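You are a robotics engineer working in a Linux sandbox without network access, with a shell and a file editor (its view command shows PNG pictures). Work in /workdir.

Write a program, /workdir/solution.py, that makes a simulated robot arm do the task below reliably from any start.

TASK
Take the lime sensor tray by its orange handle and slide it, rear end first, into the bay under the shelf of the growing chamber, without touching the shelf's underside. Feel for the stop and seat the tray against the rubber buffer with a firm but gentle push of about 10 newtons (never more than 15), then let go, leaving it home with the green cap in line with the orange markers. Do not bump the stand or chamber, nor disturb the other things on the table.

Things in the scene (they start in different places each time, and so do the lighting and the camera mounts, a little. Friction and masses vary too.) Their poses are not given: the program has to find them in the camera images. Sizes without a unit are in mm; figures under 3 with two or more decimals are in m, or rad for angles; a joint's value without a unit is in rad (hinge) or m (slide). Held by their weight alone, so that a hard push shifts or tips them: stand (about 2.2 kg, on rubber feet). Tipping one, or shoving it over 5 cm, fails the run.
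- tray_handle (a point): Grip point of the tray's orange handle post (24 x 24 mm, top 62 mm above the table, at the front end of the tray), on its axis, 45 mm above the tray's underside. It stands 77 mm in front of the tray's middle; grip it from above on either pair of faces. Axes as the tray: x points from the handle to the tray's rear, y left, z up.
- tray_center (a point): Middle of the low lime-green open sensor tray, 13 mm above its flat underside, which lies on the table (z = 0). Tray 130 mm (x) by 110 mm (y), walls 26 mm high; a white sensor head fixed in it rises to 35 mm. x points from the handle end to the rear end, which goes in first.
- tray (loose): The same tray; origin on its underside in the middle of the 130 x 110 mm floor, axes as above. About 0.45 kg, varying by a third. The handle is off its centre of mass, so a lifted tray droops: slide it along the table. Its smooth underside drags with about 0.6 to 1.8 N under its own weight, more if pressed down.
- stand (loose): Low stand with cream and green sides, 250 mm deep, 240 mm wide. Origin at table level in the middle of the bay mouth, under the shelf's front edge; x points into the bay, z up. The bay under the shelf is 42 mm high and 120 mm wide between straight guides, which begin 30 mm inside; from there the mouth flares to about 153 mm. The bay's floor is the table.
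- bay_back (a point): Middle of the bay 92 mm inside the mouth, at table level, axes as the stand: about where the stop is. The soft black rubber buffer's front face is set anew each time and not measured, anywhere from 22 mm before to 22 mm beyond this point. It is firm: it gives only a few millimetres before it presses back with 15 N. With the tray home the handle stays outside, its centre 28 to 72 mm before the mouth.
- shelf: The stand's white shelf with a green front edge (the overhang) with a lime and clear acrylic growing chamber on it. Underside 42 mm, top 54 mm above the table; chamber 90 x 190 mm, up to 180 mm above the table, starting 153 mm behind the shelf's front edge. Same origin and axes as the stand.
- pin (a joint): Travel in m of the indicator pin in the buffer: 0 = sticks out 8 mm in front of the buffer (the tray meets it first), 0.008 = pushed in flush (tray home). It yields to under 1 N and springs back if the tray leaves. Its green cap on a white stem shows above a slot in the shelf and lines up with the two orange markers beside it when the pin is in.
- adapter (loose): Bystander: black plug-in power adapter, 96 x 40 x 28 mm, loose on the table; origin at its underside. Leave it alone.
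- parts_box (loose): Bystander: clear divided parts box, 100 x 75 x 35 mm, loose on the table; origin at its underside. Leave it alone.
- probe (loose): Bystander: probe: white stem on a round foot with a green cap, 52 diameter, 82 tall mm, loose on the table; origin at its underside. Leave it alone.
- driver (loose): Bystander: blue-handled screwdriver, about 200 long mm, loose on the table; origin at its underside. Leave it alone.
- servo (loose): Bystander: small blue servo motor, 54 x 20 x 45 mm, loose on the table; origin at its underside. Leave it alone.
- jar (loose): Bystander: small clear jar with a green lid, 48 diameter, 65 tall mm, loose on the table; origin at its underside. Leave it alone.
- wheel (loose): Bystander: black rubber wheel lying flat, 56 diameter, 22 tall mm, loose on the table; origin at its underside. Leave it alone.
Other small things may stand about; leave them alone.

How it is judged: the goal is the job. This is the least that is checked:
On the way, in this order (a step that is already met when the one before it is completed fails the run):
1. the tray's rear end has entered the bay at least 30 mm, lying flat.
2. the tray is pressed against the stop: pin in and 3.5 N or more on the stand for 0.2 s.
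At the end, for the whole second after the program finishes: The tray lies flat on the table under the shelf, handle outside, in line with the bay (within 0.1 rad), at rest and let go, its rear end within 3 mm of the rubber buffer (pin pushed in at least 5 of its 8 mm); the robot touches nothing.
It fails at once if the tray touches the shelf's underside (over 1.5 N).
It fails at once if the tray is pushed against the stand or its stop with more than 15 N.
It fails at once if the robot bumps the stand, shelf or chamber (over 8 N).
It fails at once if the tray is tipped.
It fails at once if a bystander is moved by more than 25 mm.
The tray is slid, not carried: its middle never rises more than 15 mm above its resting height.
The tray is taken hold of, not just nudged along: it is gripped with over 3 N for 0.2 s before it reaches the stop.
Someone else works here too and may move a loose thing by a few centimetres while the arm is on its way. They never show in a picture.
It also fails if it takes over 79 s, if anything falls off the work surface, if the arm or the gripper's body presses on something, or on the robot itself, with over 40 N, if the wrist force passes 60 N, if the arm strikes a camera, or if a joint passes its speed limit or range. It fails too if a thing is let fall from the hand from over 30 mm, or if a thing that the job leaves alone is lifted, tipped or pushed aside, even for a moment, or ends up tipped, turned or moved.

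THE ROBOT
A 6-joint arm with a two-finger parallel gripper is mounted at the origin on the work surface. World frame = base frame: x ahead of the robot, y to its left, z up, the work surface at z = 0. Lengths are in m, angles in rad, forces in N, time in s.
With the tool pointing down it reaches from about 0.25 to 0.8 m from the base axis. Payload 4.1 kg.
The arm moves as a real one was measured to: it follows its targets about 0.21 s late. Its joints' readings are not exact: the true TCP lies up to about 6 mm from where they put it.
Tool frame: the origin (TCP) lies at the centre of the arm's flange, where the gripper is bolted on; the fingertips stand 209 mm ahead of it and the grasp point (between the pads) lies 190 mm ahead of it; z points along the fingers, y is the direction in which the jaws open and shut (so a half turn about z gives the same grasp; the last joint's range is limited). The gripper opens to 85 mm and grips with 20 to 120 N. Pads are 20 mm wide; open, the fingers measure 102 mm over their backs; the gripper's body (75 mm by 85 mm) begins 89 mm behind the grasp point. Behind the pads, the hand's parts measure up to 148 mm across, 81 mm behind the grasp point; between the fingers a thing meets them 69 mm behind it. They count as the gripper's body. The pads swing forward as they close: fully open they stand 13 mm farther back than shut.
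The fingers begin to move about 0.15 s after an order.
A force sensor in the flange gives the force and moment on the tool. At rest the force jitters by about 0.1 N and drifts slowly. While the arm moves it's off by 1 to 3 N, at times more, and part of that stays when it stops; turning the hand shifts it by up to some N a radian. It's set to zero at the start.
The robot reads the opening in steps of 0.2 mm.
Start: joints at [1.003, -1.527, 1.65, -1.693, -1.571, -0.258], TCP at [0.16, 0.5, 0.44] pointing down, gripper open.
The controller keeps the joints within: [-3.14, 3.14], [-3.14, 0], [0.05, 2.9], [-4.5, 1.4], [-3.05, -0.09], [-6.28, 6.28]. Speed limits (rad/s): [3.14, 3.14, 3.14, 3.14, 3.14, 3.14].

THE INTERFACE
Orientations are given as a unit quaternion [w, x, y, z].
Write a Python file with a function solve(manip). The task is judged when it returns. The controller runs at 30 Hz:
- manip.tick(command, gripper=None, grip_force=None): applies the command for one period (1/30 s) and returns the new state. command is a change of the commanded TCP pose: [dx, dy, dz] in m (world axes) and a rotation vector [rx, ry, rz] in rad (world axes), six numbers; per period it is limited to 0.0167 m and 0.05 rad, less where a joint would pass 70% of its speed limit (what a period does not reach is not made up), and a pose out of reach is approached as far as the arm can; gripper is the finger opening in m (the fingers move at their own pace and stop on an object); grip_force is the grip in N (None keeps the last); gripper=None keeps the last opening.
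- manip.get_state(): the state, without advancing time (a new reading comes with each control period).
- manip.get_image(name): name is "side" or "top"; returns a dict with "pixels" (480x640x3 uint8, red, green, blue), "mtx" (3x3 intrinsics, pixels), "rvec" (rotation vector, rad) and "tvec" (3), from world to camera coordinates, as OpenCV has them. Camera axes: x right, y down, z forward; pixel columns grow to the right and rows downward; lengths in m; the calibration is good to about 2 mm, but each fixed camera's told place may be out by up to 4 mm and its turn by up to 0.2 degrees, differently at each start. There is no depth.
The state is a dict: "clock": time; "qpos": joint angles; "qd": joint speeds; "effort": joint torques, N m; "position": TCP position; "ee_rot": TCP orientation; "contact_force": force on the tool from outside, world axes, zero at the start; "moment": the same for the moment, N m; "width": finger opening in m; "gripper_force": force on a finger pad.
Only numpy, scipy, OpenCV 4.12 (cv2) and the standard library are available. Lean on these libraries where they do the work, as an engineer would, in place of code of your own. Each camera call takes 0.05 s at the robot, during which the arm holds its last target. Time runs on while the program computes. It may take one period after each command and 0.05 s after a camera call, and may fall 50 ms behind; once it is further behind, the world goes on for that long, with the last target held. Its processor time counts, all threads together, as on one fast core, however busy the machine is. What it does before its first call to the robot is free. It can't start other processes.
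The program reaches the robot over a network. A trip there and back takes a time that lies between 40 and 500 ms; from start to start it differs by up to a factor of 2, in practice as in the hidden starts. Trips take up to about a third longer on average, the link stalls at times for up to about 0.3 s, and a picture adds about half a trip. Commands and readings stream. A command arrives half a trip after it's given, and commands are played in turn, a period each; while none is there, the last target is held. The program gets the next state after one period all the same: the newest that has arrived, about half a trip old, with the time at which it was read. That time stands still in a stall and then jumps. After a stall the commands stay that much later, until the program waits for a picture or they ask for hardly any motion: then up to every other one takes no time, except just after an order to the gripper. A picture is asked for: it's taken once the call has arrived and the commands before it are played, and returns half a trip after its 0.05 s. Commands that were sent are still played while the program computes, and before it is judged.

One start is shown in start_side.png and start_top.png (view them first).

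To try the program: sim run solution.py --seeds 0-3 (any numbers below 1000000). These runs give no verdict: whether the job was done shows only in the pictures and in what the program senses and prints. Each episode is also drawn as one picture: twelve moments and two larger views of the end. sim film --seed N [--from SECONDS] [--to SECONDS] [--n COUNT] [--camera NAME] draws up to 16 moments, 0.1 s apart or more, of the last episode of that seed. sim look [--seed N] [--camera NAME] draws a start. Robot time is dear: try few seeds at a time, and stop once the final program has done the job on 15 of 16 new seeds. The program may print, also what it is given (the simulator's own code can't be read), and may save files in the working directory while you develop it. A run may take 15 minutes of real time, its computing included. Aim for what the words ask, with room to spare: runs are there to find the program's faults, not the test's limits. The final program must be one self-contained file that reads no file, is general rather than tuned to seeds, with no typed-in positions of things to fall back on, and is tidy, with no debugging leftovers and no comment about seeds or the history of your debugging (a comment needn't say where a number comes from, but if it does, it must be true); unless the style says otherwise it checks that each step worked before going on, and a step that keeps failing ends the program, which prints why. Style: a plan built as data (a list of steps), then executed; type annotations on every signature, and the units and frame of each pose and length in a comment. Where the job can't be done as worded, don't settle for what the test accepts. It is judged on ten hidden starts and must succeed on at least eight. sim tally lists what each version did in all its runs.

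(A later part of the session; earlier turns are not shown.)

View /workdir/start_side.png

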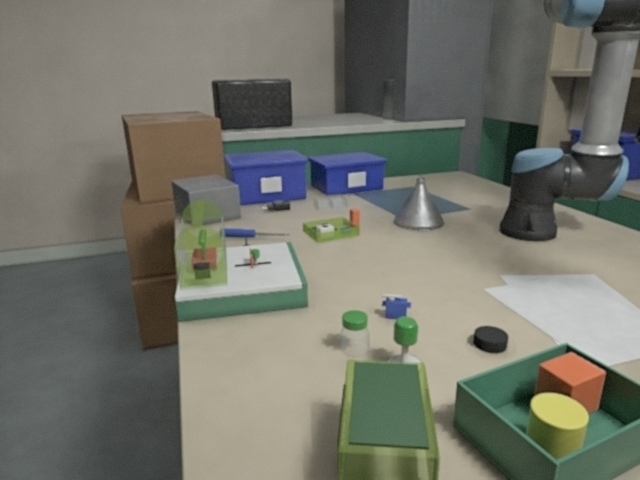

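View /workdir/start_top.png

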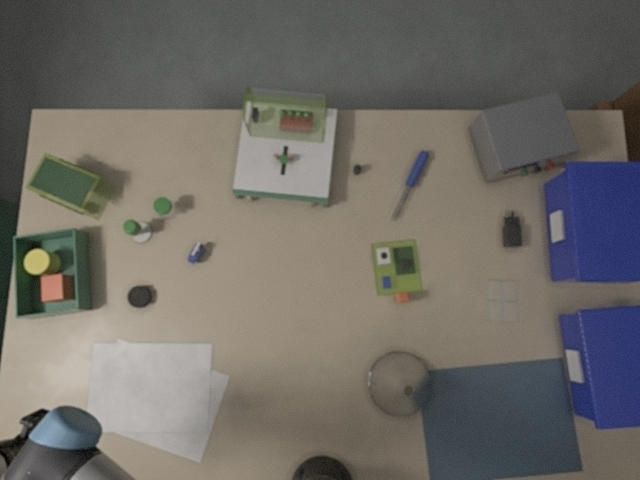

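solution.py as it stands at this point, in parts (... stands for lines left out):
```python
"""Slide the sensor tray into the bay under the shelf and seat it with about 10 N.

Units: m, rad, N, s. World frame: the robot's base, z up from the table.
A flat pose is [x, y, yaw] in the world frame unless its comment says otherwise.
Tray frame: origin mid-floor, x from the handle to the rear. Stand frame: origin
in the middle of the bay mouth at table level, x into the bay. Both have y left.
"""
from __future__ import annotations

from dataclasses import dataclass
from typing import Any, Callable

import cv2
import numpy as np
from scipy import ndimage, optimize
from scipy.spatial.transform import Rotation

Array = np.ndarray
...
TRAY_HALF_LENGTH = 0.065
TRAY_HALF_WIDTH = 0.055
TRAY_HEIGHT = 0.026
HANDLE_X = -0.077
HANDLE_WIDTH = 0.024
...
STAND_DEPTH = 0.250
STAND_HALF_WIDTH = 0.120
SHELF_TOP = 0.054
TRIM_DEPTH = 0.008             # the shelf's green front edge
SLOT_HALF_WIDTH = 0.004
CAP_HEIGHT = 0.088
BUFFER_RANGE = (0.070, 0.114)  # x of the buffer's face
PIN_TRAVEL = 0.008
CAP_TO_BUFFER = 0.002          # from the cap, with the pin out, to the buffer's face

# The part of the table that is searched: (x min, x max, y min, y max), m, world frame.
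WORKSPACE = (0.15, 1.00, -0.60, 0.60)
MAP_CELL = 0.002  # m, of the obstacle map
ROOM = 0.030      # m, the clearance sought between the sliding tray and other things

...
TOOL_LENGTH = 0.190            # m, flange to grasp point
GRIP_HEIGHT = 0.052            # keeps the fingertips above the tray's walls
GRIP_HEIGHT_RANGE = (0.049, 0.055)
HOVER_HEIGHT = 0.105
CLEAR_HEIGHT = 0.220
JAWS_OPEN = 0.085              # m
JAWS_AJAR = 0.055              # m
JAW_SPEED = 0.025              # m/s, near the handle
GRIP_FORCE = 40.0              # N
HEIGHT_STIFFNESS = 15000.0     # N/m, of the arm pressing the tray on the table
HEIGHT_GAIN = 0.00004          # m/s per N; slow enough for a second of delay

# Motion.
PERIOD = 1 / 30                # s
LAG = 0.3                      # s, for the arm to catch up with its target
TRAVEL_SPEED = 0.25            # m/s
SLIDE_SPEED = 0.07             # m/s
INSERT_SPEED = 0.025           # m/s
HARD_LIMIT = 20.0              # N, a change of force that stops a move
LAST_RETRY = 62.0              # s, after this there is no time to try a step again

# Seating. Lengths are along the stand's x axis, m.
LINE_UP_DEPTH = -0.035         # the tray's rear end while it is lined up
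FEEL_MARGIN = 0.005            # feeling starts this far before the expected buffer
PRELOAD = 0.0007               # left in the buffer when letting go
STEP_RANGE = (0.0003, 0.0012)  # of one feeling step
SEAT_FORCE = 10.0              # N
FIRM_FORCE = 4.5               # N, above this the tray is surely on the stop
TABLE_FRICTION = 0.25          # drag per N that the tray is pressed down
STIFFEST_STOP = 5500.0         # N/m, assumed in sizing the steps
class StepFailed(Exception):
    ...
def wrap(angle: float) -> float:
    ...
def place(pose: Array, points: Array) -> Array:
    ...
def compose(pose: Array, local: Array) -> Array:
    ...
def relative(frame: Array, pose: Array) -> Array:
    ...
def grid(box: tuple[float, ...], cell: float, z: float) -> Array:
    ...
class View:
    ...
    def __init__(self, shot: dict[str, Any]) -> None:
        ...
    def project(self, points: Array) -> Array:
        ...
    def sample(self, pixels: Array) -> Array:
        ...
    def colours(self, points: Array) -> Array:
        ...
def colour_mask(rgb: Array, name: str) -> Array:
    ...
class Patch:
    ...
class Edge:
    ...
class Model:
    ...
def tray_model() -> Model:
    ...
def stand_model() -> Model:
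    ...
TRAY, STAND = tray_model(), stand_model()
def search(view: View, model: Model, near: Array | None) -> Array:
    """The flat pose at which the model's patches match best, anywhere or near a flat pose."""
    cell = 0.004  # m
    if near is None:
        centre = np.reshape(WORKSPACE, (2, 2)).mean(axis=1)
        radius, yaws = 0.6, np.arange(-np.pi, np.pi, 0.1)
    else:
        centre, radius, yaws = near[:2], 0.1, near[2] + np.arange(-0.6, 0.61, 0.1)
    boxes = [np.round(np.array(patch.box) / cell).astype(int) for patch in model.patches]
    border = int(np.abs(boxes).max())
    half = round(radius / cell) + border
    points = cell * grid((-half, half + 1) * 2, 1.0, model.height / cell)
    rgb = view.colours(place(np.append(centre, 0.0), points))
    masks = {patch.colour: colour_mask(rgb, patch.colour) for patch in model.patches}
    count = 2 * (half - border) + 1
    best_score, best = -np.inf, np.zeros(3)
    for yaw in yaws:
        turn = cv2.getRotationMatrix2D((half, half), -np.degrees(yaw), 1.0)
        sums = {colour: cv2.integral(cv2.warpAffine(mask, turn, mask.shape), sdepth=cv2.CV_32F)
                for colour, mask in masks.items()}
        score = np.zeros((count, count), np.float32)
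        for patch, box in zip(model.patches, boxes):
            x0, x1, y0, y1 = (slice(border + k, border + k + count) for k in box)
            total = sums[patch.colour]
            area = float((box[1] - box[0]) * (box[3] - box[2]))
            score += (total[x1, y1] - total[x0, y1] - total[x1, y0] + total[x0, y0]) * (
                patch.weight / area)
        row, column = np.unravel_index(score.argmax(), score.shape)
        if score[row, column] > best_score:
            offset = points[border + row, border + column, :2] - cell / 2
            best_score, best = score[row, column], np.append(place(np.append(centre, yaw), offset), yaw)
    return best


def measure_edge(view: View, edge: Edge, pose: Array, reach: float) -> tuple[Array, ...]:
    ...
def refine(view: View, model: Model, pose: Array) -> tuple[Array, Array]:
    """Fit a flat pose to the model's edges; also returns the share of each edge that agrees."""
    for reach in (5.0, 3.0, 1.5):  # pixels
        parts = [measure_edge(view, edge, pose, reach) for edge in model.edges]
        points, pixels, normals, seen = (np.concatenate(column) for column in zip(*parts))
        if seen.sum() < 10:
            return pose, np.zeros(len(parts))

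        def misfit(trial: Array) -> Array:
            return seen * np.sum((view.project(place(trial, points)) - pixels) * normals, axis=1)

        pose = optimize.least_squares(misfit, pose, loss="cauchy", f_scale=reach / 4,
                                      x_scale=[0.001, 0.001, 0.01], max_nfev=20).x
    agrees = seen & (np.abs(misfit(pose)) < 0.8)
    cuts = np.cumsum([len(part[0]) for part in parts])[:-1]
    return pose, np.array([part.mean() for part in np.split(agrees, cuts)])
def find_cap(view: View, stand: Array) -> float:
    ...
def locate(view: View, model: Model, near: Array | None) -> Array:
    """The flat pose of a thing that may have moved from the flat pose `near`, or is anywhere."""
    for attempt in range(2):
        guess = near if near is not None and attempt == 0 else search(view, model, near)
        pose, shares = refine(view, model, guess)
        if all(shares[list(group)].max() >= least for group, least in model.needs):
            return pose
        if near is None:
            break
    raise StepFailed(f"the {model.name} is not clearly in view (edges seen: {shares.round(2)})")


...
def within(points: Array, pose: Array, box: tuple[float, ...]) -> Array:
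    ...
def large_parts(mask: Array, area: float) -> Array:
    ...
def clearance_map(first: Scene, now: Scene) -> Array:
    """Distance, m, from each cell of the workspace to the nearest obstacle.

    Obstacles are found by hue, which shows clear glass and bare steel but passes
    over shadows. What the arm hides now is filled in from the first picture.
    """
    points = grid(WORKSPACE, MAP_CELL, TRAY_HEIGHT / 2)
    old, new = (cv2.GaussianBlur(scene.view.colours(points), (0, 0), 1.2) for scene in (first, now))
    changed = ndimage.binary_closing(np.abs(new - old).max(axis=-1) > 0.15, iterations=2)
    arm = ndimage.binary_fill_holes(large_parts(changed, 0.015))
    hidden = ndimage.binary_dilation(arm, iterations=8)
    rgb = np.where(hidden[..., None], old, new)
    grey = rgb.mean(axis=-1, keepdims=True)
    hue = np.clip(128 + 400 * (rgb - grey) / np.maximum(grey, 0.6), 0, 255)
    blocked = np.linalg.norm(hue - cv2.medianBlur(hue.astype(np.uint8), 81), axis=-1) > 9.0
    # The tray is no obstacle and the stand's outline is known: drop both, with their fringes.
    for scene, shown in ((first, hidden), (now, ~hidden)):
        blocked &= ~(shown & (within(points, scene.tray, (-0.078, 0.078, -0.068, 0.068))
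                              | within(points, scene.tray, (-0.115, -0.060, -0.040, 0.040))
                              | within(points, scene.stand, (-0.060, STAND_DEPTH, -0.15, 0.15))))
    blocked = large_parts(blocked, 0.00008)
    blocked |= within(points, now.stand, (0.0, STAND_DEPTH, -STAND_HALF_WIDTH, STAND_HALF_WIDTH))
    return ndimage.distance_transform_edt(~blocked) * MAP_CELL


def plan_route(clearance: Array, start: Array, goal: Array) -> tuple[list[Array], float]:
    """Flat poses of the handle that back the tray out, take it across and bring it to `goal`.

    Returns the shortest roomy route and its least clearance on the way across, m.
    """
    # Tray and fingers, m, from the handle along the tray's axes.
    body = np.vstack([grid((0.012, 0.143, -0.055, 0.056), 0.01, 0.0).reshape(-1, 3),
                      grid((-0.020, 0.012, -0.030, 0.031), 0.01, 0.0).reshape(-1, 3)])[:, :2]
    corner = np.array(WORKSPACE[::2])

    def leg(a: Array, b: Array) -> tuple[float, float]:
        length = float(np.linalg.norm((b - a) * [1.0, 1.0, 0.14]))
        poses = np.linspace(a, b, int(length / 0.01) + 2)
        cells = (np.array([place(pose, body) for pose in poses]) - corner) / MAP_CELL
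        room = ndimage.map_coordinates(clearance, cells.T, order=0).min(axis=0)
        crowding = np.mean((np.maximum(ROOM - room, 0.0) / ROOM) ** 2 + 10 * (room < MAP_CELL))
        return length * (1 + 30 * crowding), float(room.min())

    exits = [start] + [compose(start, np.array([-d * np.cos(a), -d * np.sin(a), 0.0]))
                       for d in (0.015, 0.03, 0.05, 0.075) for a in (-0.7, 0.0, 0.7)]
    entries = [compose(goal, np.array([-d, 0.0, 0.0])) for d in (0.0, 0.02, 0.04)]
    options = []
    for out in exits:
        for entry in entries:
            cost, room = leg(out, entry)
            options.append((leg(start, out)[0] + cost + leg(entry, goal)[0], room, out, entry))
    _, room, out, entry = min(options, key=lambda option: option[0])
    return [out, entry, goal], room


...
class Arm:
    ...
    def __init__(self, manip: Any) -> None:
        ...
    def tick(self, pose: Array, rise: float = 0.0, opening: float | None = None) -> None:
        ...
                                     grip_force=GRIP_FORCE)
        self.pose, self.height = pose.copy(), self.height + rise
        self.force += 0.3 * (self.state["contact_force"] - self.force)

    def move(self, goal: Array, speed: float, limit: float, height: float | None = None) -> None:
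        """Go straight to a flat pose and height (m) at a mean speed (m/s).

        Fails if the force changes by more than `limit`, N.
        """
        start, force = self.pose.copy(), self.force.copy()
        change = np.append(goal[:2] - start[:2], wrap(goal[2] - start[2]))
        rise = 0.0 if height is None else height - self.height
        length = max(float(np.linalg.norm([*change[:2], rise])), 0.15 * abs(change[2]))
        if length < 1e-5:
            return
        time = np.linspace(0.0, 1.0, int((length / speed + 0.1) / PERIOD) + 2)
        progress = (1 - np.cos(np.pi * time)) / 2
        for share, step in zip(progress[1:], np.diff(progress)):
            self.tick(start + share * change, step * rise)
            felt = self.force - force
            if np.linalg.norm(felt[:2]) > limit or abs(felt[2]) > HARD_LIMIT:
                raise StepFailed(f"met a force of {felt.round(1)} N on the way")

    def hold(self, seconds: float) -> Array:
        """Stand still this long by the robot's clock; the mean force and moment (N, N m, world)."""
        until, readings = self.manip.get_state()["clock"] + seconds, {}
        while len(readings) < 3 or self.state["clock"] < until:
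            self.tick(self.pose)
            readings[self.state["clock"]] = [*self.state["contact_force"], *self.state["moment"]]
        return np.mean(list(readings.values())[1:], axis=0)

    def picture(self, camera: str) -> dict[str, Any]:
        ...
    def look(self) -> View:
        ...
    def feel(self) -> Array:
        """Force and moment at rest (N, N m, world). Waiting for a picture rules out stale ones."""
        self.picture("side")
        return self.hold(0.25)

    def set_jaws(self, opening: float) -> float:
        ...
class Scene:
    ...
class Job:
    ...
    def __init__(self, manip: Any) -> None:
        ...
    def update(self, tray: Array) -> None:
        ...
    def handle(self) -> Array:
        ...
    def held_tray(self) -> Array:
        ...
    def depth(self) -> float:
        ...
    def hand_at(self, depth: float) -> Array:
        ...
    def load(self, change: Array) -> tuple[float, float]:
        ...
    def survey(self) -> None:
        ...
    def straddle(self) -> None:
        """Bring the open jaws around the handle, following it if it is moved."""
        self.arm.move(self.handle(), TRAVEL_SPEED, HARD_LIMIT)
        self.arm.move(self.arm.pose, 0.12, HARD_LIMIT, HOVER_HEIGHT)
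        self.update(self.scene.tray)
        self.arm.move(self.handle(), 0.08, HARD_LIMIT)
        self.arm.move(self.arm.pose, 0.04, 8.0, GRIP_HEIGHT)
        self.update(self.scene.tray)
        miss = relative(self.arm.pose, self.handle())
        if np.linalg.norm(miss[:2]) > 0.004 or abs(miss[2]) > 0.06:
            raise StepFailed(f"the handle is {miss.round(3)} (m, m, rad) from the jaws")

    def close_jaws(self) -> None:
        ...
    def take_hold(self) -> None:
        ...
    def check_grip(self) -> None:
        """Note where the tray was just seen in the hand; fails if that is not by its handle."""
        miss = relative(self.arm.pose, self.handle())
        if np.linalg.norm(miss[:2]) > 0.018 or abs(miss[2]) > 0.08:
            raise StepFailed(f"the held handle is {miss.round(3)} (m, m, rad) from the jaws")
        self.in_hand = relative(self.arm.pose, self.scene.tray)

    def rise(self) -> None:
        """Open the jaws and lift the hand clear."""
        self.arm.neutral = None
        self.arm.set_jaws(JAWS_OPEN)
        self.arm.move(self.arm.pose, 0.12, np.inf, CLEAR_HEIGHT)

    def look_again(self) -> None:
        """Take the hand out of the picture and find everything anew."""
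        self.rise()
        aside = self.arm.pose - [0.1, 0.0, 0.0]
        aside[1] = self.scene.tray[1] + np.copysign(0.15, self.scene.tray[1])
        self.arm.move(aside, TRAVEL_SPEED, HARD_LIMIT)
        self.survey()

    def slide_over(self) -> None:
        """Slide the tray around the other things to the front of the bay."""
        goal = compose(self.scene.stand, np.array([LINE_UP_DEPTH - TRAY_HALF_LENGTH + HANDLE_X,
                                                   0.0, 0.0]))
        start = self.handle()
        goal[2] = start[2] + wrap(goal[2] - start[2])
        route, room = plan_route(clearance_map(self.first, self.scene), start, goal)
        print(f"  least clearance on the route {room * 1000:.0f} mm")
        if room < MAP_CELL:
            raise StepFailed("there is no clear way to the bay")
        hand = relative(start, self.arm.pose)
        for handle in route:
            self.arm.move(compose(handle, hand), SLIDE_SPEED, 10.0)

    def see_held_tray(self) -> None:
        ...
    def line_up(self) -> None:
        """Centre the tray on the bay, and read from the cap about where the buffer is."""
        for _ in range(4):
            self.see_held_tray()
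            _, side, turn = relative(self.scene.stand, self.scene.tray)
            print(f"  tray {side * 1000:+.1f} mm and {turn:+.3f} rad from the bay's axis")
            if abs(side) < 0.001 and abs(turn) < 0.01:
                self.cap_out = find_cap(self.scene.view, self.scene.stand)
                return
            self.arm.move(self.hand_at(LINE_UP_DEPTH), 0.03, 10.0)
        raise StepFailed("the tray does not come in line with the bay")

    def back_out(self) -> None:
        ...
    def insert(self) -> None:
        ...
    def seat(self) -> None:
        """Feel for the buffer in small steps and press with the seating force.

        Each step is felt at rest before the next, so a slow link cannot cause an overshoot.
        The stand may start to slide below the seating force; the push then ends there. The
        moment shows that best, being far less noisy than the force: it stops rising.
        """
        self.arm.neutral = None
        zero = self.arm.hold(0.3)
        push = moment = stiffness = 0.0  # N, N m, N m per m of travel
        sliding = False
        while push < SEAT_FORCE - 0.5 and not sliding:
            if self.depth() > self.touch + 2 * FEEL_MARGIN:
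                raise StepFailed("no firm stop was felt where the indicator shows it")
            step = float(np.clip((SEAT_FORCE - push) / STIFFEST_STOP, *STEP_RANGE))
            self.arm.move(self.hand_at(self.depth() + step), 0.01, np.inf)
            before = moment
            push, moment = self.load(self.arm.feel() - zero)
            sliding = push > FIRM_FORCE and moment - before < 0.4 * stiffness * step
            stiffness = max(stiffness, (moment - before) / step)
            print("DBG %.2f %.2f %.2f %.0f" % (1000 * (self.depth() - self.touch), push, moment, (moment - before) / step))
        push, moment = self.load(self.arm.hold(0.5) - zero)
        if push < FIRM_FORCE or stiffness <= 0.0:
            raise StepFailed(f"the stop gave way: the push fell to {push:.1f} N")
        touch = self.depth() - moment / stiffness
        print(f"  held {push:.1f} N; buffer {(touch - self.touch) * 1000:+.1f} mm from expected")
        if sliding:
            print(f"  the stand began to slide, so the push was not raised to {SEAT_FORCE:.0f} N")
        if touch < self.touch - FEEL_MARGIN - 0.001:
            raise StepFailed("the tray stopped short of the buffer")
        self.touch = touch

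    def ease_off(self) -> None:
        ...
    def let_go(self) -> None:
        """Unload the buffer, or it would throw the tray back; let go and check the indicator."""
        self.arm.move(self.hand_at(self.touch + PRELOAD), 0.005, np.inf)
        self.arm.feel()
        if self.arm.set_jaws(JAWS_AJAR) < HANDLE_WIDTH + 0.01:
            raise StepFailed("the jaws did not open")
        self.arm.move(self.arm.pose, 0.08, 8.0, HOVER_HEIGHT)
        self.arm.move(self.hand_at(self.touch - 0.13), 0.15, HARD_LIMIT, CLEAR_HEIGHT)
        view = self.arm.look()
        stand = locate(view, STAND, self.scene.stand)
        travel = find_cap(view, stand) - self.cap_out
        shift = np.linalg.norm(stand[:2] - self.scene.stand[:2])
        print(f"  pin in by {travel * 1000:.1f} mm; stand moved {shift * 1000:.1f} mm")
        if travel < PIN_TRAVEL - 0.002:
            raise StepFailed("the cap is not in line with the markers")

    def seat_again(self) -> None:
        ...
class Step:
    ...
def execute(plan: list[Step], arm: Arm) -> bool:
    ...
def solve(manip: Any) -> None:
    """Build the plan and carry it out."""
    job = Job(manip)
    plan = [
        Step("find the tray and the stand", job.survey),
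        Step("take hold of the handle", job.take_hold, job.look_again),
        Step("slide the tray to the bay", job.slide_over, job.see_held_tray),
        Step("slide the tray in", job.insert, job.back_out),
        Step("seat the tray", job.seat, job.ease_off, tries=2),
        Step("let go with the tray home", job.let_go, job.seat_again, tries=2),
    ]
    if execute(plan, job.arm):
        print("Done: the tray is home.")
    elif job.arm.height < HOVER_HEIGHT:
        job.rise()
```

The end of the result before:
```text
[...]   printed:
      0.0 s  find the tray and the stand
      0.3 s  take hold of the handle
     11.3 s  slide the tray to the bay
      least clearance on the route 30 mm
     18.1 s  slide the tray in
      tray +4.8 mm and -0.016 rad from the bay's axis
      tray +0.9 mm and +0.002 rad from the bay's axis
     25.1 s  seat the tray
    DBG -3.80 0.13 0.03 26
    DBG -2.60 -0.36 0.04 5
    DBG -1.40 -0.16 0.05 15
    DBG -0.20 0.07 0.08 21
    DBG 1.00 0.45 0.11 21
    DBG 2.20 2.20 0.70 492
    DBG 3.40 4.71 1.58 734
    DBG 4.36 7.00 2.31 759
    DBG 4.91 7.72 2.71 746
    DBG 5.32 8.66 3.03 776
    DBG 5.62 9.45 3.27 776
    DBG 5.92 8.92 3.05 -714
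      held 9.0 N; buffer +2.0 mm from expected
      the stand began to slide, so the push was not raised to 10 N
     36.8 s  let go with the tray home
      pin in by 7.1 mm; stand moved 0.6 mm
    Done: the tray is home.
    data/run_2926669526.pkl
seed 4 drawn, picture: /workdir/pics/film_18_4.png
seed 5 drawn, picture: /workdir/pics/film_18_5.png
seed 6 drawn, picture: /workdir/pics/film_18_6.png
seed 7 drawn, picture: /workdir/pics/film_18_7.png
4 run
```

```bash
cd /workdir; python3 - <<'E'
s=open('solution.py').read()
s=s.replace("self.arm.move(self.hand_at(self.depth() + step), 0.01, np.inf)","step=min(step,0.0006) if push>1 else step; self.arm.move(self.hand_at(self.depth() + step), 0.01, np.inf, self.arm.height+((self.arm.force[2]-self.neutral)/15000+0.12*step if push>1 else 0))")
s=s.replace("push, moment = self.load(self.arm.feel() - zero)","w=self.arm.feel(); print((w-zero).round(2), round(w[2]-self.neutral,2)); push, moment = self.load(w - zero)").replace("0.4 * stiffness * step","0.1 * stiffness * step").replace('''        if self.arm.set_jaws(JAWS_AJAR) < HANDLE_WIDTH + 0.01:
            raise StepFailed("the jaws did not open")''','''        self.arm.set_jaws(JAWS_AJAR); print('free',self.arm.hold(.3).round(2))''').replace("        push = moment = stiffness = 0.0","        print('zero',zero.round(2))\n        push = moment = stiffness = 0.0")
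open('dev.py','w').write(s+open('logger.py').read())
E
sim run dev.py --seeds 5
```

```text
seed 5: ran (40.99 s, 0.62 s of it while the program computed)
  peaks (forces smoothed over 0.04 s; joint_speed as a share of its limit): {'wrist_N': 8.9, 'joint_speed': 0.36}
  printed:
      0.0 s  find the tray and the stand
      0.3 s  take hold of the handle
     11.3 s  slide the tray to the bay
      least clearance on the route 34 mm
     17.4 s  slide the tray in
      tray -0.3 mm and -0.001 rad from the bay's axis
     24.3 s  seat the tray
    zero [ 1.31 -1.88  1.34 -0.19  0.21 -0.05]
    [ 0.17  0.3   0.05  0.01  0.   -0.01] 1.34
    DBG -3.80 -0.16 0.00 3
    [ 0.39  0.58  0.1   0.04  0.01 -0.02] 1.38
    DBG -2.60 -0.36 0.02 10
    [ 0.13  0.89  0.14  0.06  0.04 -0.02] 1.42
    DBG -1.40 -0.08 0.04 21
    [-0.05  0.68  0.09  0.05  0.07 -0.01] 1.37
    DBG -0.20 0.09 0.07 23
    [-1.9   0.86  1.28  0.1   0.55 -0.05] 2.56
    DBG 1.00 1.65 0.56 407
    [-3.15  0.97  0.22  0.19  0.81 -0.05] 1.51
    DBG 1.60 3.17 0.82 444
    [-3.98  1.54 -0.45  0.3   1.1  -0.09] 0.84
    DBG 2.20 4.21 1.12 488
    [-5.24  1.64 -0.82  0.36  1.45 -0.11] 0.47
    DBG 2.80 5.57 1.47 592
    [-6.6   1.73 -0.56  0.41  1.84 -0.12] 0.72
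    DBG 3.40 6.87 1.87 662
    [-6.16  1.65 -0.94  0.36  1.82 -0.13] 0.35
    DBG 3.97 6.52 1.85 -35
      held 6.5 N; buffer +1.2 mm from expected
      the stand began to slide, so the push was not raised to 10 N
     34.2 s  let go with the tray home
    free [ 2.92 -1.12 -0.2  -0.07 -0.19 -0.08]
      pin in by 7.0 mm; stand moved 0.5 mm
    Done: the tray is home.
    data/run_3010750594.pkl
seed 5 drawn, picture: /workdir/pics/film_19_5.png
1 run
```

```bash
cd /workdir; python3 - <<'E'
import re
s=open('solution.py').read()
def r(a,b):
    global s
    assert a in s,a
    s=s.replace(a,b)
s=re.sub(r'.*DBG.*\n','',s)
r("CAP_TO_BUFFER = 0.002","CAP_TO_BUFFER = 0.003")
r("LAST_RETRY = 62.0","LAST_RETRY = 56.0")
r("abs(side) < 0.001 and abs(turn) < 0.01:","abs(side) < 0.0015 and abs(turn) < 0.015:")
r("abs(felt[2]) > HARD_LIMIT","abs(felt[2]) > 1.5 * limit")
r("Fails if the force changes by more than `limit`, N.","Fails if the level force changes by more than `limit`, N, or the upright by half as\n        much again.")
r("HARD_LIMIT = 20.0              # N, a change of force that stops a move","FREE_LIMIT = 15.0              # N, a change of force that stops a move through the air")
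s=s.replace("HARD_LIMIT","FREE_LIMIT")
r('''    def rise(self) -> None:
        """Open the jaws and lift the hand clear."""
        self.arm.neutral = None
        self.arm.set_jaws(JAWS_OPEN)
''','''    def open_jaws(self, opening: float) -> None:
        """Open the jaws to `opening`, m."""
        self.arm.neutral = None
        if self.arm.set_jaws(opening) < opening - 0.01:
            raise StepFailed("the jaws did not open")

    def rise(self) -> None:
        """Open the jaws and lift the hand clear."""
        self.open_jaws(JAWS_OPEN)
''')
r('''        if self.arm.set_jaws(JAWS_AJAR) < HANDLE_WIDTH + 0.01:
            raise StepFailed("the jaws did not open")
''','''        self.open_jaws(JAWS_AJAR)
''')
r('''        self.arm.move(self.arm.pose, 0.1, FREE_LIMIT, max(self.arm.height, HOVER_HEIGHT))
''','''        if self.arm.height < HOVER_HEIGHT:
            self.rise()
''')
r('''        self.arm.move(aside, TRAVEL_SPEED, FREE_LIMIT)
        self.survey()''','''        self.arm.move(aside, TRAVEL_SPEED, FREE_LIMIT)
        self.update(self.scene.tray)''')
r('''"""Take the hand out of the picture and find everything anew."""''','''"""Move the hand aside, so that it hides nothing, and find the tray and the stand."""''')
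r("aside = self.arm.pose - [0.1, 0.0, 0.0]","aside = self.arm.pose - [0.1, 0.0, 0.0]  # flat pose, nearer the base and farther out")
r('''    elif job.arm.height < HOVER_HEIGHT:
        job.rise()''','''    elif job.arm.height < HOVER_HEIGHT:
        execute([Step("withdraw the hand", job.rise, tries=1)], job.arm)
        job.arm.feel()''')
r('''            best_score, best = score[row, column], np.append(place(np.append(centre, yaw), offset), yaw)''','''            best_score = score[row, column]
            best = compose(np.append(centre, yaw), np.append(offset, 0.0))''')
r('''    for attempt in range(2):
        guess = near if near is not None and attempt == 0 else search(view, model, near)
        pose, shares = refine(view, model, guess)
        if all(shares[list(group)].max() >= least for group, least in model.needs):
            return pose
        if near is None:
            break
''','''    for guess in ([None] if near is None else [near, None]):
        pose, shares = refine(view, model, search(view, model, near) if guess is None else guess)
        if all(shares[list(group)].max() >= least for group, least in model.needs):
            return pose
''')
r('''"""Slide the sensor tray into the bay under the shelf and seat it with about 10 N.

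Units: m, rad, N, s. World frame: the robot's base, z up from the table.''','''"""Slide the sensor tray into the bay under the shelf and seat it with about 10 N.

If the stand starts to slide on the table below 10 N, the push ends there and says so.

Units: m, rad, N, s. World frame: the robot's base, z up from the table.
Lengths written into the code are in m, speeds in m/s and force limits in N.''')
r("    def leg(a: Array, b: Array) -> tuple[float, float]:\n",'    def leg(a: Array, b: Array) -> tuple[float, float]:\n        """Cost and least clearance (m) of a straight move between flat poses."""\n')
r("        def misfit(trial: Array) -> Array:\n",'        def misfit(trial: Array) -> Array:\n            """Pixels by which the edges lie off where a flat pose puts them."""\n')
r("    _, room, out, entry = min(options, key=lambda option: option[0])","    _, room, out, entry = min(options, key=itemgetter(0))")
r("from typing import","from operator import itemgetter\nfrom typing import")
r("    exits = [start]","    # Flat poses: the tray is drawn back d (m), at an angle a (rad) to its axis.\n    exits = [start]")
r("    # The tray is no obstacle and the stand's outline is known: drop both, with their fringes.\n","    # The tray is no obstacle and the stand's outline is known: drop both, with their\n    # fringes. The boxes are in m, in the tray's and the stand's frames.\n")
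r("        miss = relative(self.arm.pose, self.handle())\n","        miss = relative(self.arm.pose, self.handle())  # flat pose in the hand's frame\n")
r("hand = relative(start, self.arm.pose)\n","hand = relative(start, self.arm.pose)  # flat pose in the handle's frame\n")
r("touch = self.depth() - moment / stiffness\n","touch = self.depth() - moment / stiffness  # m, stand frame\n")
r("travel = find_cap(view, stand) - self.cap_out\n","travel = find_cap(view, stand) - self.cap_out  # m, along the stand's x axis\n")
r('''Stand still this long by the robot's clock; the mean force and moment (N, N m, world).''','''Stand still this long by the robot's clock; mean force and moment (N, N m, world).''')
r('''Force and moment at rest (N, N m, world). Waiting for a picture rules out stale ones.''','''Force and moment at rest (N, N m, world); awaiting a picture rules out stale ones.''')
open('solution.py','w').write(s)
# fault injection
open('dev.py','w').write(s+'''
def once(name, before):
    f=getattr(Job,name); seen=[]
    def g(self):
        if before and not seen: seen.append(1); raise StepFailed('injected')
        f(self)
        if not seen: seen.append(1); raise StepFailed('injected')
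    setattr(Job,name,g)
once('straddle',False); once('insert',False)
'''+open('logger.py').read())
E
awk 'length>100' solution.py; sim run dev.py --seeds 8; sed -n '/^class Arm/,$p' solution.py
```

```text
seed 8: ran (58.78 s, 0.62 s of it while the program computed)
  peaks (forces smoothed over 0.04 s; joint_speed as a share of its limit): {'wrist_N': 16.85, 'joint_speed': 0.34}; upsets: ['tray was moved 16 mm at 5.0 s']
  printed:
      0.0 s  find the tray and the stand
      0.3 s  take hold of the handle
      failed: injected
      7.9 s  take hold of the handle
     20.0 s  slide the tray to the bay
      least clearance on the route 32 mm
     26.2 s  slide the tray in
      tray +1.5 mm and -0.016 rad from the bay's axis
      tray +0.8 mm and +0.007 rad from the bay's axis
      failed: injected
     33.1 s  slide the tray in
      tray +3.1 mm and -0.001 rad from the bay's axis
      tray +0.4 mm and -0.000 rad from the bay's axis
     43.2 s  seat the tray
      held 10.3 N; buffer -1.1 mm from expected
     52.0 s  let go with the tray home
      pin in by 7.5 mm; stand moved 0.1 mm
    Done: the tray is home.
    data/run_3145218167.pkl
seed 8 drawn, picture: /workdir/pics/film_20_8.png
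1 run
class Arm:
    """Streams moves of the downward hand; its jaws close along the y axis of its flat pose."""

    def __init__(self, manip: Any) -> None:
        self.manip = manip
        self.state = manip.get_state()
        axes = Rotation.from_quat(self.state["ee_rot"], scalar_first=True).as_matrix()
        # Commanded grasp point: flat pose, and height above the table in m.
        self.pose = np.append(self.state["position"][:2], np.arctan2(axes[1, 0], axes[0, 0]))
        self.height = float(self.state["position"][2] - TOOL_LENGTH)
        self.force = np.array(self.state["contact_force"], float)  # smoothed, N, world axes
        self.neutral: float | None = None  # if set, the hand gives way to this z reading, N

    def tick(self, pose: Array, rise: float = 0.0, opening: float | None = None) -> None:
        """One period: go to a flat pose and up by `rise` (m); order a finger opening (m)."""
        if self.neutral is not None:
            give = HEIGHT_GAIN * (self.force[2] - self.neutral) * PERIOD
            rise += float(np.clip(self.height + give, *GRIP_HEIGHT_RANGE)) - self.height
        dx, dy, turn = pose - self.pose
        self.state = self.manip.tick([dx, dy, rise, 0.0, 0.0, turn], gripper=opening,
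                                     grip_force=GRIP_FORCE)
        self.pose, self.height = pose.copy(), self.height + rise
        self.force += 0.3 * (self.state["contact_force"] - self.force)

    def move(self, goal: Array, speed: float, limit: float, height: float | None = None) -> None:
        """Go straight to a flat pose and height (m) at a mean speed (m/s).

        Fails if the level force changes by more than `limit`, N, or the upright by half as
        much again.
        """
        start, force = self.pose.copy(), self.force.copy()
        change = np.append(goal[:2] - start[:2], wrap(goal[2] - start[2]))
        rise = 0.0 if height is None else height - self.height
        length = max(float(np.linalg.norm([*change[:2], rise])), 0.15 * abs(change[2]))
        if length < 1e-5:
            return
        time = np.linspace(0.0, 1.0, int((length / speed + 0.1) / PERIOD) + 2)
        progress = (1 - np.cos(np.pi * time)) / 2
        for share, step in zip(progress[1:], np.diff(progress)):
            self.tick(start + share * change, step * rise)
            felt = self.force - force
            if np.linalg.norm(felt[:2]) > limit or abs(felt[2]) > 1.5 * limit:
                raise StepFailed(f"met a force of {felt.round(1)} N on the way")

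    def hold(self, seconds: float) -> Array:
        """Stand still this long by the robot's clock; mean force and moment (N, N m, world)."""
        until, readings = self.manip.get_state()["clock"] + seconds, {}
        while len(readings) < 3 or self.state["clock"] < until:
            self.tick(self.pose)
            readings[self.state["clock"]] = [*self.state["contact_force"], *self.state["moment"]]
        return np.mean(list(readings.values())[1:], axis=0)

    def picture(self, camera: str) -> dict[str, Any]:
        """A picture taken once all commands are played and the arm has caught up with them."""
        for _ in range(round(LAG / PERIOD)):
            self.tick(self.pose)
        return self.manip.get_image(camera)

    def look(self) -> View:
        """The view from the top camera, with the arm at rest."""
        return View(self.picture("top"))

    def feel(self) -> Array:
        """Force and moment at rest (N, N m, world); awaiting a picture rules out stale ones."""
        self.picture("side")
        return self.hold(0.25)

    def set_jaws(self, opening: float) -> float:
        """Order a finger opening, wait for the fingers to stop, and return the opening, m."""
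        # The fingers are led slowly through the openings at which they meet or leave the handle.
        ends = np.clip([self.state["width"], opening], HANDLE_WIDTH - 0.006, HANDLE_WIDTH + 0.012)
        if self.state["width"] > ends[0]:
            self.tick(self.pose, opening=float(ends[0]))
            self.hold(0.4)
        for width in np.linspace(*ends, int(abs(ends[1] - ends[0]) / (JAW_SPEED * PERIOD))):
            self.tick(self.pose, opening=float(width))
        self.tick(self.pose, opening=opening)
        self.feel()
        for _ in range(15):
            before = self.state["width"]
            self.hold(0.15)
            if abs(self.state["width"] - before) < 0.0003:
                break
        return float(self.state["width"])


# ---------------------------------------------------------------- the job

@dataclass(frozen=True)
class Scene:
    """A view from the top, with the flat poses of the tray and the stand in it."""
    view: View
    tray: Array
    stand: Array


class Job:
    """The steps of the task. Each checks its result and raises StepFailed if it is wrong."""

    first: Scene      # before the arm moved
    scene: Scene      # the latest
    in_hand: Array    # flat pose of the tray in the frame of the commanded hand
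    cap_out: float    # x of the cap with the pin out, m, stand frame
    touch: float      # x of the tray's rear where it just touches the buffer, m, stand frame
    neutral: float    # z force reading with nothing in the hand, N

    def __init__(self, manip: Any) -> None:
        self.arm = Arm(manip)

    def update(self, tray: Array) -> None:
        """Find the tray, expected at a flat pose, and the stand in a new picture."""
        view = self.arm.look()
        self.scene = Scene(view, locate(view, TRAY, tray), locate(view, STAND, self.scene.stand))

    def handle(self) -> Array:
        """Flat pose of the handle as last seen."""
        return compose(self.scene.tray, np.array([HANDLE_X, 0.0, 0.0]))

    def held_tray(self) -> Array:
        """Flat pose of the tray while it is in the hand."""
        return compose(self.arm.pose, self.in_hand)

    def depth(self) -> float:
        """x of the held tray's rear end, m, stand frame."""
        return float(relative(self.scene.stand, self.held_tray())[0] + TRAY_HALF_LENGTH)

    def hand_at(self, depth: float) -> Array:
        """Flat pose of the hand that centres the tray's rear at x = depth, m, stand frame."""
        tray = compose(self.scene.stand, np.array([depth - TRAY_HALF_LENGTH, 0.0, 0.0]))
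        return compose(tray, relative(self.in_hand, np.zeros(3)))

    def load(self, change: Array) -> tuple[float, float]:
        """The push on the stop (N) and its moment about the wrist (N m).

        `change` is the change of force and moment (N, N m, world axes) since the tray slid
        freely. Pushing also presses the tray down; the drag that this adds is taken off.
        """
        c, s = np.cos(self.scene.stand[2]), np.sin(self.scene.stand[2])
        return float(-change[:3] @ [c, s, TABLE_FRICTION]), float(change[3:] @ [-s, c, 0.0])

    def survey(self) -> None:
        """Find the tray and the stand before the arm hides anything."""
        view = self.arm.look()
        self.first = self.scene = Scene(view, locate(view, TRAY, None), locate(view, STAND, None))

    def straddle(self) -> None:
        """Bring the open jaws around the handle, following it if it is moved."""
        self.arm.move(self.handle(), TRAVEL_SPEED, FREE_LIMIT)
        self.arm.move(self.arm.pose, 0.12, FREE_LIMIT, HOVER_HEIGHT)
        self.update(self.scene.tray)
        self.arm.move(self.handle(), 0.08, FREE_LIMIT)
        self.arm.move(self.arm.pose, 0.04, 8.0, GRIP_HEIGHT)
        self.update(self.scene.tray)
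        miss = relative(self.arm.pose, self.handle())  # flat pose in the hand's frame
        if np.linalg.norm(miss[:2]) > 0.004 or abs(miss[2]) > 0.06:
            raise StepFailed(f"the handle is {miss.round(3)} (m, m, rad) from the jaws")

    def close_jaws(self) -> None:
        """Grip the handle and let the tray rest on the table under its own weight."""
        self.neutral = float(self.arm.hold(0.3)[2])
        width = self.arm.set_jaws(0.0)
        if abs(width - HANDLE_WIDTH) > 0.005 or self.arm.state["gripper_force"] < GRIP_FORCE / 2:
            raise StepFailed(f"the jaws closed to {width * 1000:.1f} mm, not on the handle")
        relief = np.clip((self.arm.force[2] - self.neutral) / HEIGHT_STIFFNESS, 0.0, 0.001)
        self.arm.move(self.arm.pose, 0.01, FREE_LIMIT, self.arm.height + float(relief))
        self.arm.feel()
        self.arm.neutral = self.neutral

    def take_hold(self) -> None:
        """Grip the handle and see how the tray sits in the hand."""
        self.straddle()
        self.close_jaws()
        self.update(self.scene.tray)
        self.check_grip()

    def check_grip(self) -> None:
        """Note where the tray was just seen in the hand; fails if that is not by its handle."""
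        miss = relative(self.arm.pose, self.handle())  # flat pose in the hand's frame
        if np.linalg.norm(miss[:2]) > 0.018 or abs(miss[2]) > 0.08:
            raise StepFailed(f"the held handle is {miss.round(3)} (m, m, rad) from the jaws")
        self.in_hand = relative(self.arm.pose, self.scene.tray)

    def open_jaws(self, opening: float) -> None:
        """Open the jaws to `opening`, m."""
        self.arm.neutral = None
        if self.arm.set_jaws(opening) < opening - 0.01:
            raise StepFailed("the jaws did not open")

    def rise(self) -> None:
        """Open the jaws and lift the hand clear."""
        self.open_jaws(JAWS_OPEN)
        self.arm.move(self.arm.pose, 0.12, np.inf, CLEAR_HEIGHT)

    def look_again(self) -> None:
        """Move the hand aside, so that it hides nothing, and find the tray and the stand."""
        self.rise()
        aside = self.arm.pose - [0.1, 0.0, 0.0]  # flat pose, nearer the base and farther out
        aside[1] = self.scene.tray[1] + np.copysign(0.15, self.scene.tray[1])
        self.arm.move(aside, TRAVEL_SPEED, FREE_LIMIT)
        self.update(self.scene.tray)

    def slide_over(self) -> None:
        """Slide the tray around the other things to the front of the bay."""
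        goal = compose(self.scene.stand, np.array([LINE_UP_DEPTH - TRAY_HALF_LENGTH + HANDLE_X,
                                                   0.0, 0.0]))
        start = self.handle()
        goal[2] = start[2] + wrap(goal[2] - start[2])
        route, room = plan_route(clearance_map(self.first, self.scene), start, goal)
        print(f"  least clearance on the route {room * 1000:.0f} mm")
        if room < MAP_CELL:
            raise StepFailed("there is no clear way to the bay")
        hand = relative(start, self.arm.pose)  # flat pose in the handle's frame
        for handle in route:
            self.arm.move(compose(handle, hand), SLIDE_SPEED, 10.0)

    def see_held_tray(self) -> None:
        """Find the held tray and the stand in one picture, so that the camera's error cancels."""
        self.update(self.held_tray())
        self.check_grip()

    def line_up(self) -> None:
        """Centre the tray on the bay, and read from the cap about where the buffer is."""
        for _ in range(4):
            self.see_held_tray()
            _, side, turn = relative(self.scene.stand, self.scene.tray)
            print(f"  tray {side * 1000:+.1f} mm and {turn:+.3f} rad from the bay's axis")
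            if abs(side) < 0.0015 and abs(turn) < 0.015:
                self.cap_out = find_cap(self.scene.view, self.scene.stand)
                return
            self.arm.move(self.hand_at(LINE_UP_DEPTH), 0.03, 10.0)
        raise StepFailed("the tray does not come in line with the bay")

    def back_out(self) -> None:
        """Draw the tray straight back to where it is lined up."""
        back = np.array([min(LINE_UP_DEPTH - self.depth(), 0.0), 0.0, 0.0])
        self.arm.move(compose(self.arm.pose, back), 0.04, np.inf)

    def insert(self) -> None:
        """Slide the tray into the bay until it is a little short of the buffer."""
        self.line_up()
        self.arm.move(self.hand_at(-0.005), 0.04, 8.0)
        stand = locate(self.arm.look(), STAND, self.scene.stand)
        if np.linalg.norm(relative(self.scene.stand, stand) * [1.0, 1.0, 0.1]) > 0.002:
            raise StepFailed("the stand has moved")
        zero = self.arm.hold(0.25)
        self.touch = float(np.clip(self.cap_out + CAP_TO_BUFFER, *BUFFER_RANGE))
        self.arm.move(self.hand_at(self.touch - FEEL_MARGIN), INSERT_SPEED, 6.0)
        drag = (self.arm.feel() - zero)[:2]
        if np.linalg.norm(drag) > 4.0:
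            raise StepFailed(f"the tray binds in the bay with {drag.round(1)} N")

    def seat(self) -> None:
        """Feel for the buffer in small steps and press with the seating force.

        Each step is felt at rest before the next, so a slow link cannot cause an overshoot.
        The stand may start to slide below the seating force; the push then ends there. The
        moment shows that best, being far less noisy than the force: it stops rising.
        """
        self.arm.neutral = None
        zero = self.arm.hold(0.3)
        push = moment = stiffness = 0.0  # N, N m, N m per m of travel
        sliding = False
        while push < SEAT_FORCE - 0.5 and not sliding:
            if self.depth() > self.touch + 2 * FEEL_MARGIN:
                raise StepFailed("no firm stop was felt where the indicator shows it")
            step = float(np.clip((SEAT_FORCE - push) / STIFFEST_STOP, *STEP_RANGE))
            self.arm.move(self.hand_at(self.depth() + step), 0.01, np.inf)
            before = moment
            push, moment = self.load(self.arm.feel() - zero)
            sliding = push > FIRM_FORCE and moment - before < 0.4 * stiffness * step
            stiffness = max(stiffness, (moment - before) / step)
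        push, moment = self.load(self.arm.hold(0.5) - zero)
        if push < FIRM_FORCE or stiffness <= 0.0:
            raise StepFailed(f"the stop gave way: the push fell to {push:.1f} N")
        touch = self.depth() - moment / stiffness  # m, stand frame
        print(f"  held {push:.1f} N; buffer {(touch - self.touch) * 1000:+.1f} mm from expected")
        if sliding:
            print(f"  the stand began to slide, so the push was not raised to {SEAT_FORCE:.0f} N")
        if touch < self.touch - FEEL_MARGIN - 0.001:
            raise StepFailed("the tray stopped short of the buffer")
        self.touch = touch

    def ease_off(self) -> None:
        """Draw the tray back to where feeling for the buffer begins."""
        self.arm.move(self.hand_at(self.touch - FEEL_MARGIN - 0.003), 0.01, np.inf)
        self.arm.move(self.hand_at(self.touch - FEEL_MARGIN), 0.01, 6.0)
        self.arm.feel()

    def let_go(self) -> None:
        """Unload the buffer, or it would throw the tray back; let go and check the indicator."""
        self.arm.move(self.hand_at(self.touch + PRELOAD), 0.005, np.inf)
        self.arm.feel()
        self.open_jaws(JAWS_AJAR)
        self.arm.move(self.arm.pose, 0.08, 8.0, HOVER_HEIGHT)
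        self.arm.move(self.hand_at(self.touch - 0.13), 0.15, FREE_LIMIT, CLEAR_HEIGHT)
        view = self.arm.look()
        stand = locate(view, STAND, self.scene.stand)
        travel = find_cap(view, stand) - self.cap_out  # m, along the stand's x axis
        shift = np.linalg.norm(stand[:2] - self.scene.stand[:2])
        print(f"  pin in by {travel * 1000:.1f} mm; stand moved {shift * 1000:.1f} mm")
        if travel < PIN_TRAVEL - 0.002:
            raise StepFailed("the cap is not in line with the markers")

    def seat_again(self) -> None:
        """Take the handle where it was left and seat the tray once more."""
        if self.arm.height < HOVER_HEIGHT:
            self.rise()
        self.arm.move(self.hand_at(self.touch - 0.003), 0.15, FREE_LIMIT, HOVER_HEIGHT)
        self.arm.move(self.arm.pose, 0.04, 8.0, GRIP_HEIGHT)
        self.arm.feel()
        self.close_jaws()
        self.ease_off()
        self.seat()


@dataclass(frozen=True)
class Step:
    """An action that checks itself, and what to do before it is tried again."""
    name: str
    action: Callable[[], None]
    recover: Callable[[], None] | None = None
    tries: int = 3


def execute(plan: list[Step], arm: Arm) -> bool:
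    """Carry out the steps in order; False, with the reason printed, if one keeps failing."""
    for step in plan:
        for attempt in range(step.tries):
            print(f"{arm.state['clock']:5.1f} s  {step.name}")
            try:
                if attempt and step.recover:
                    step.recover()
                step.action()
                break
            except StepFailed as reason:
                print(f"  failed: {reason}")
                if attempt == step.tries - 1 or arm.state["clock"] > LAST_RETRY:
                    print(f"Stopped: could not {step.name}: {reason}.")
                    return False
    return True


def solve(manip: Any) -> None:
    """Build the plan and carry it out."""
    job = Job(manip)
    plan = [
        Step("find the tray and the stand", job.survey),
        Step("take hold of the handle", job.take_hold, job.look_again),
        Step("slide the tray to the bay", job.slide_over, job.see_held_tray),
        Step("slide the tray in", job.insert, job.back_out),
        Step("seat the tray", job.seat, job.ease_off, tries=2),
        Step("let go with the tray home", job.let_go, job.seat_again, tries=2),
    ]
    if execute(plan, job.arm):
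        print("Done: the tray is home.")
    elif job.arm.height < HOVER_HEIGHT:
        execute([Step("withdraw the hand", job.rise, tries=1)], job.arm)
        job.arm.feel()
```

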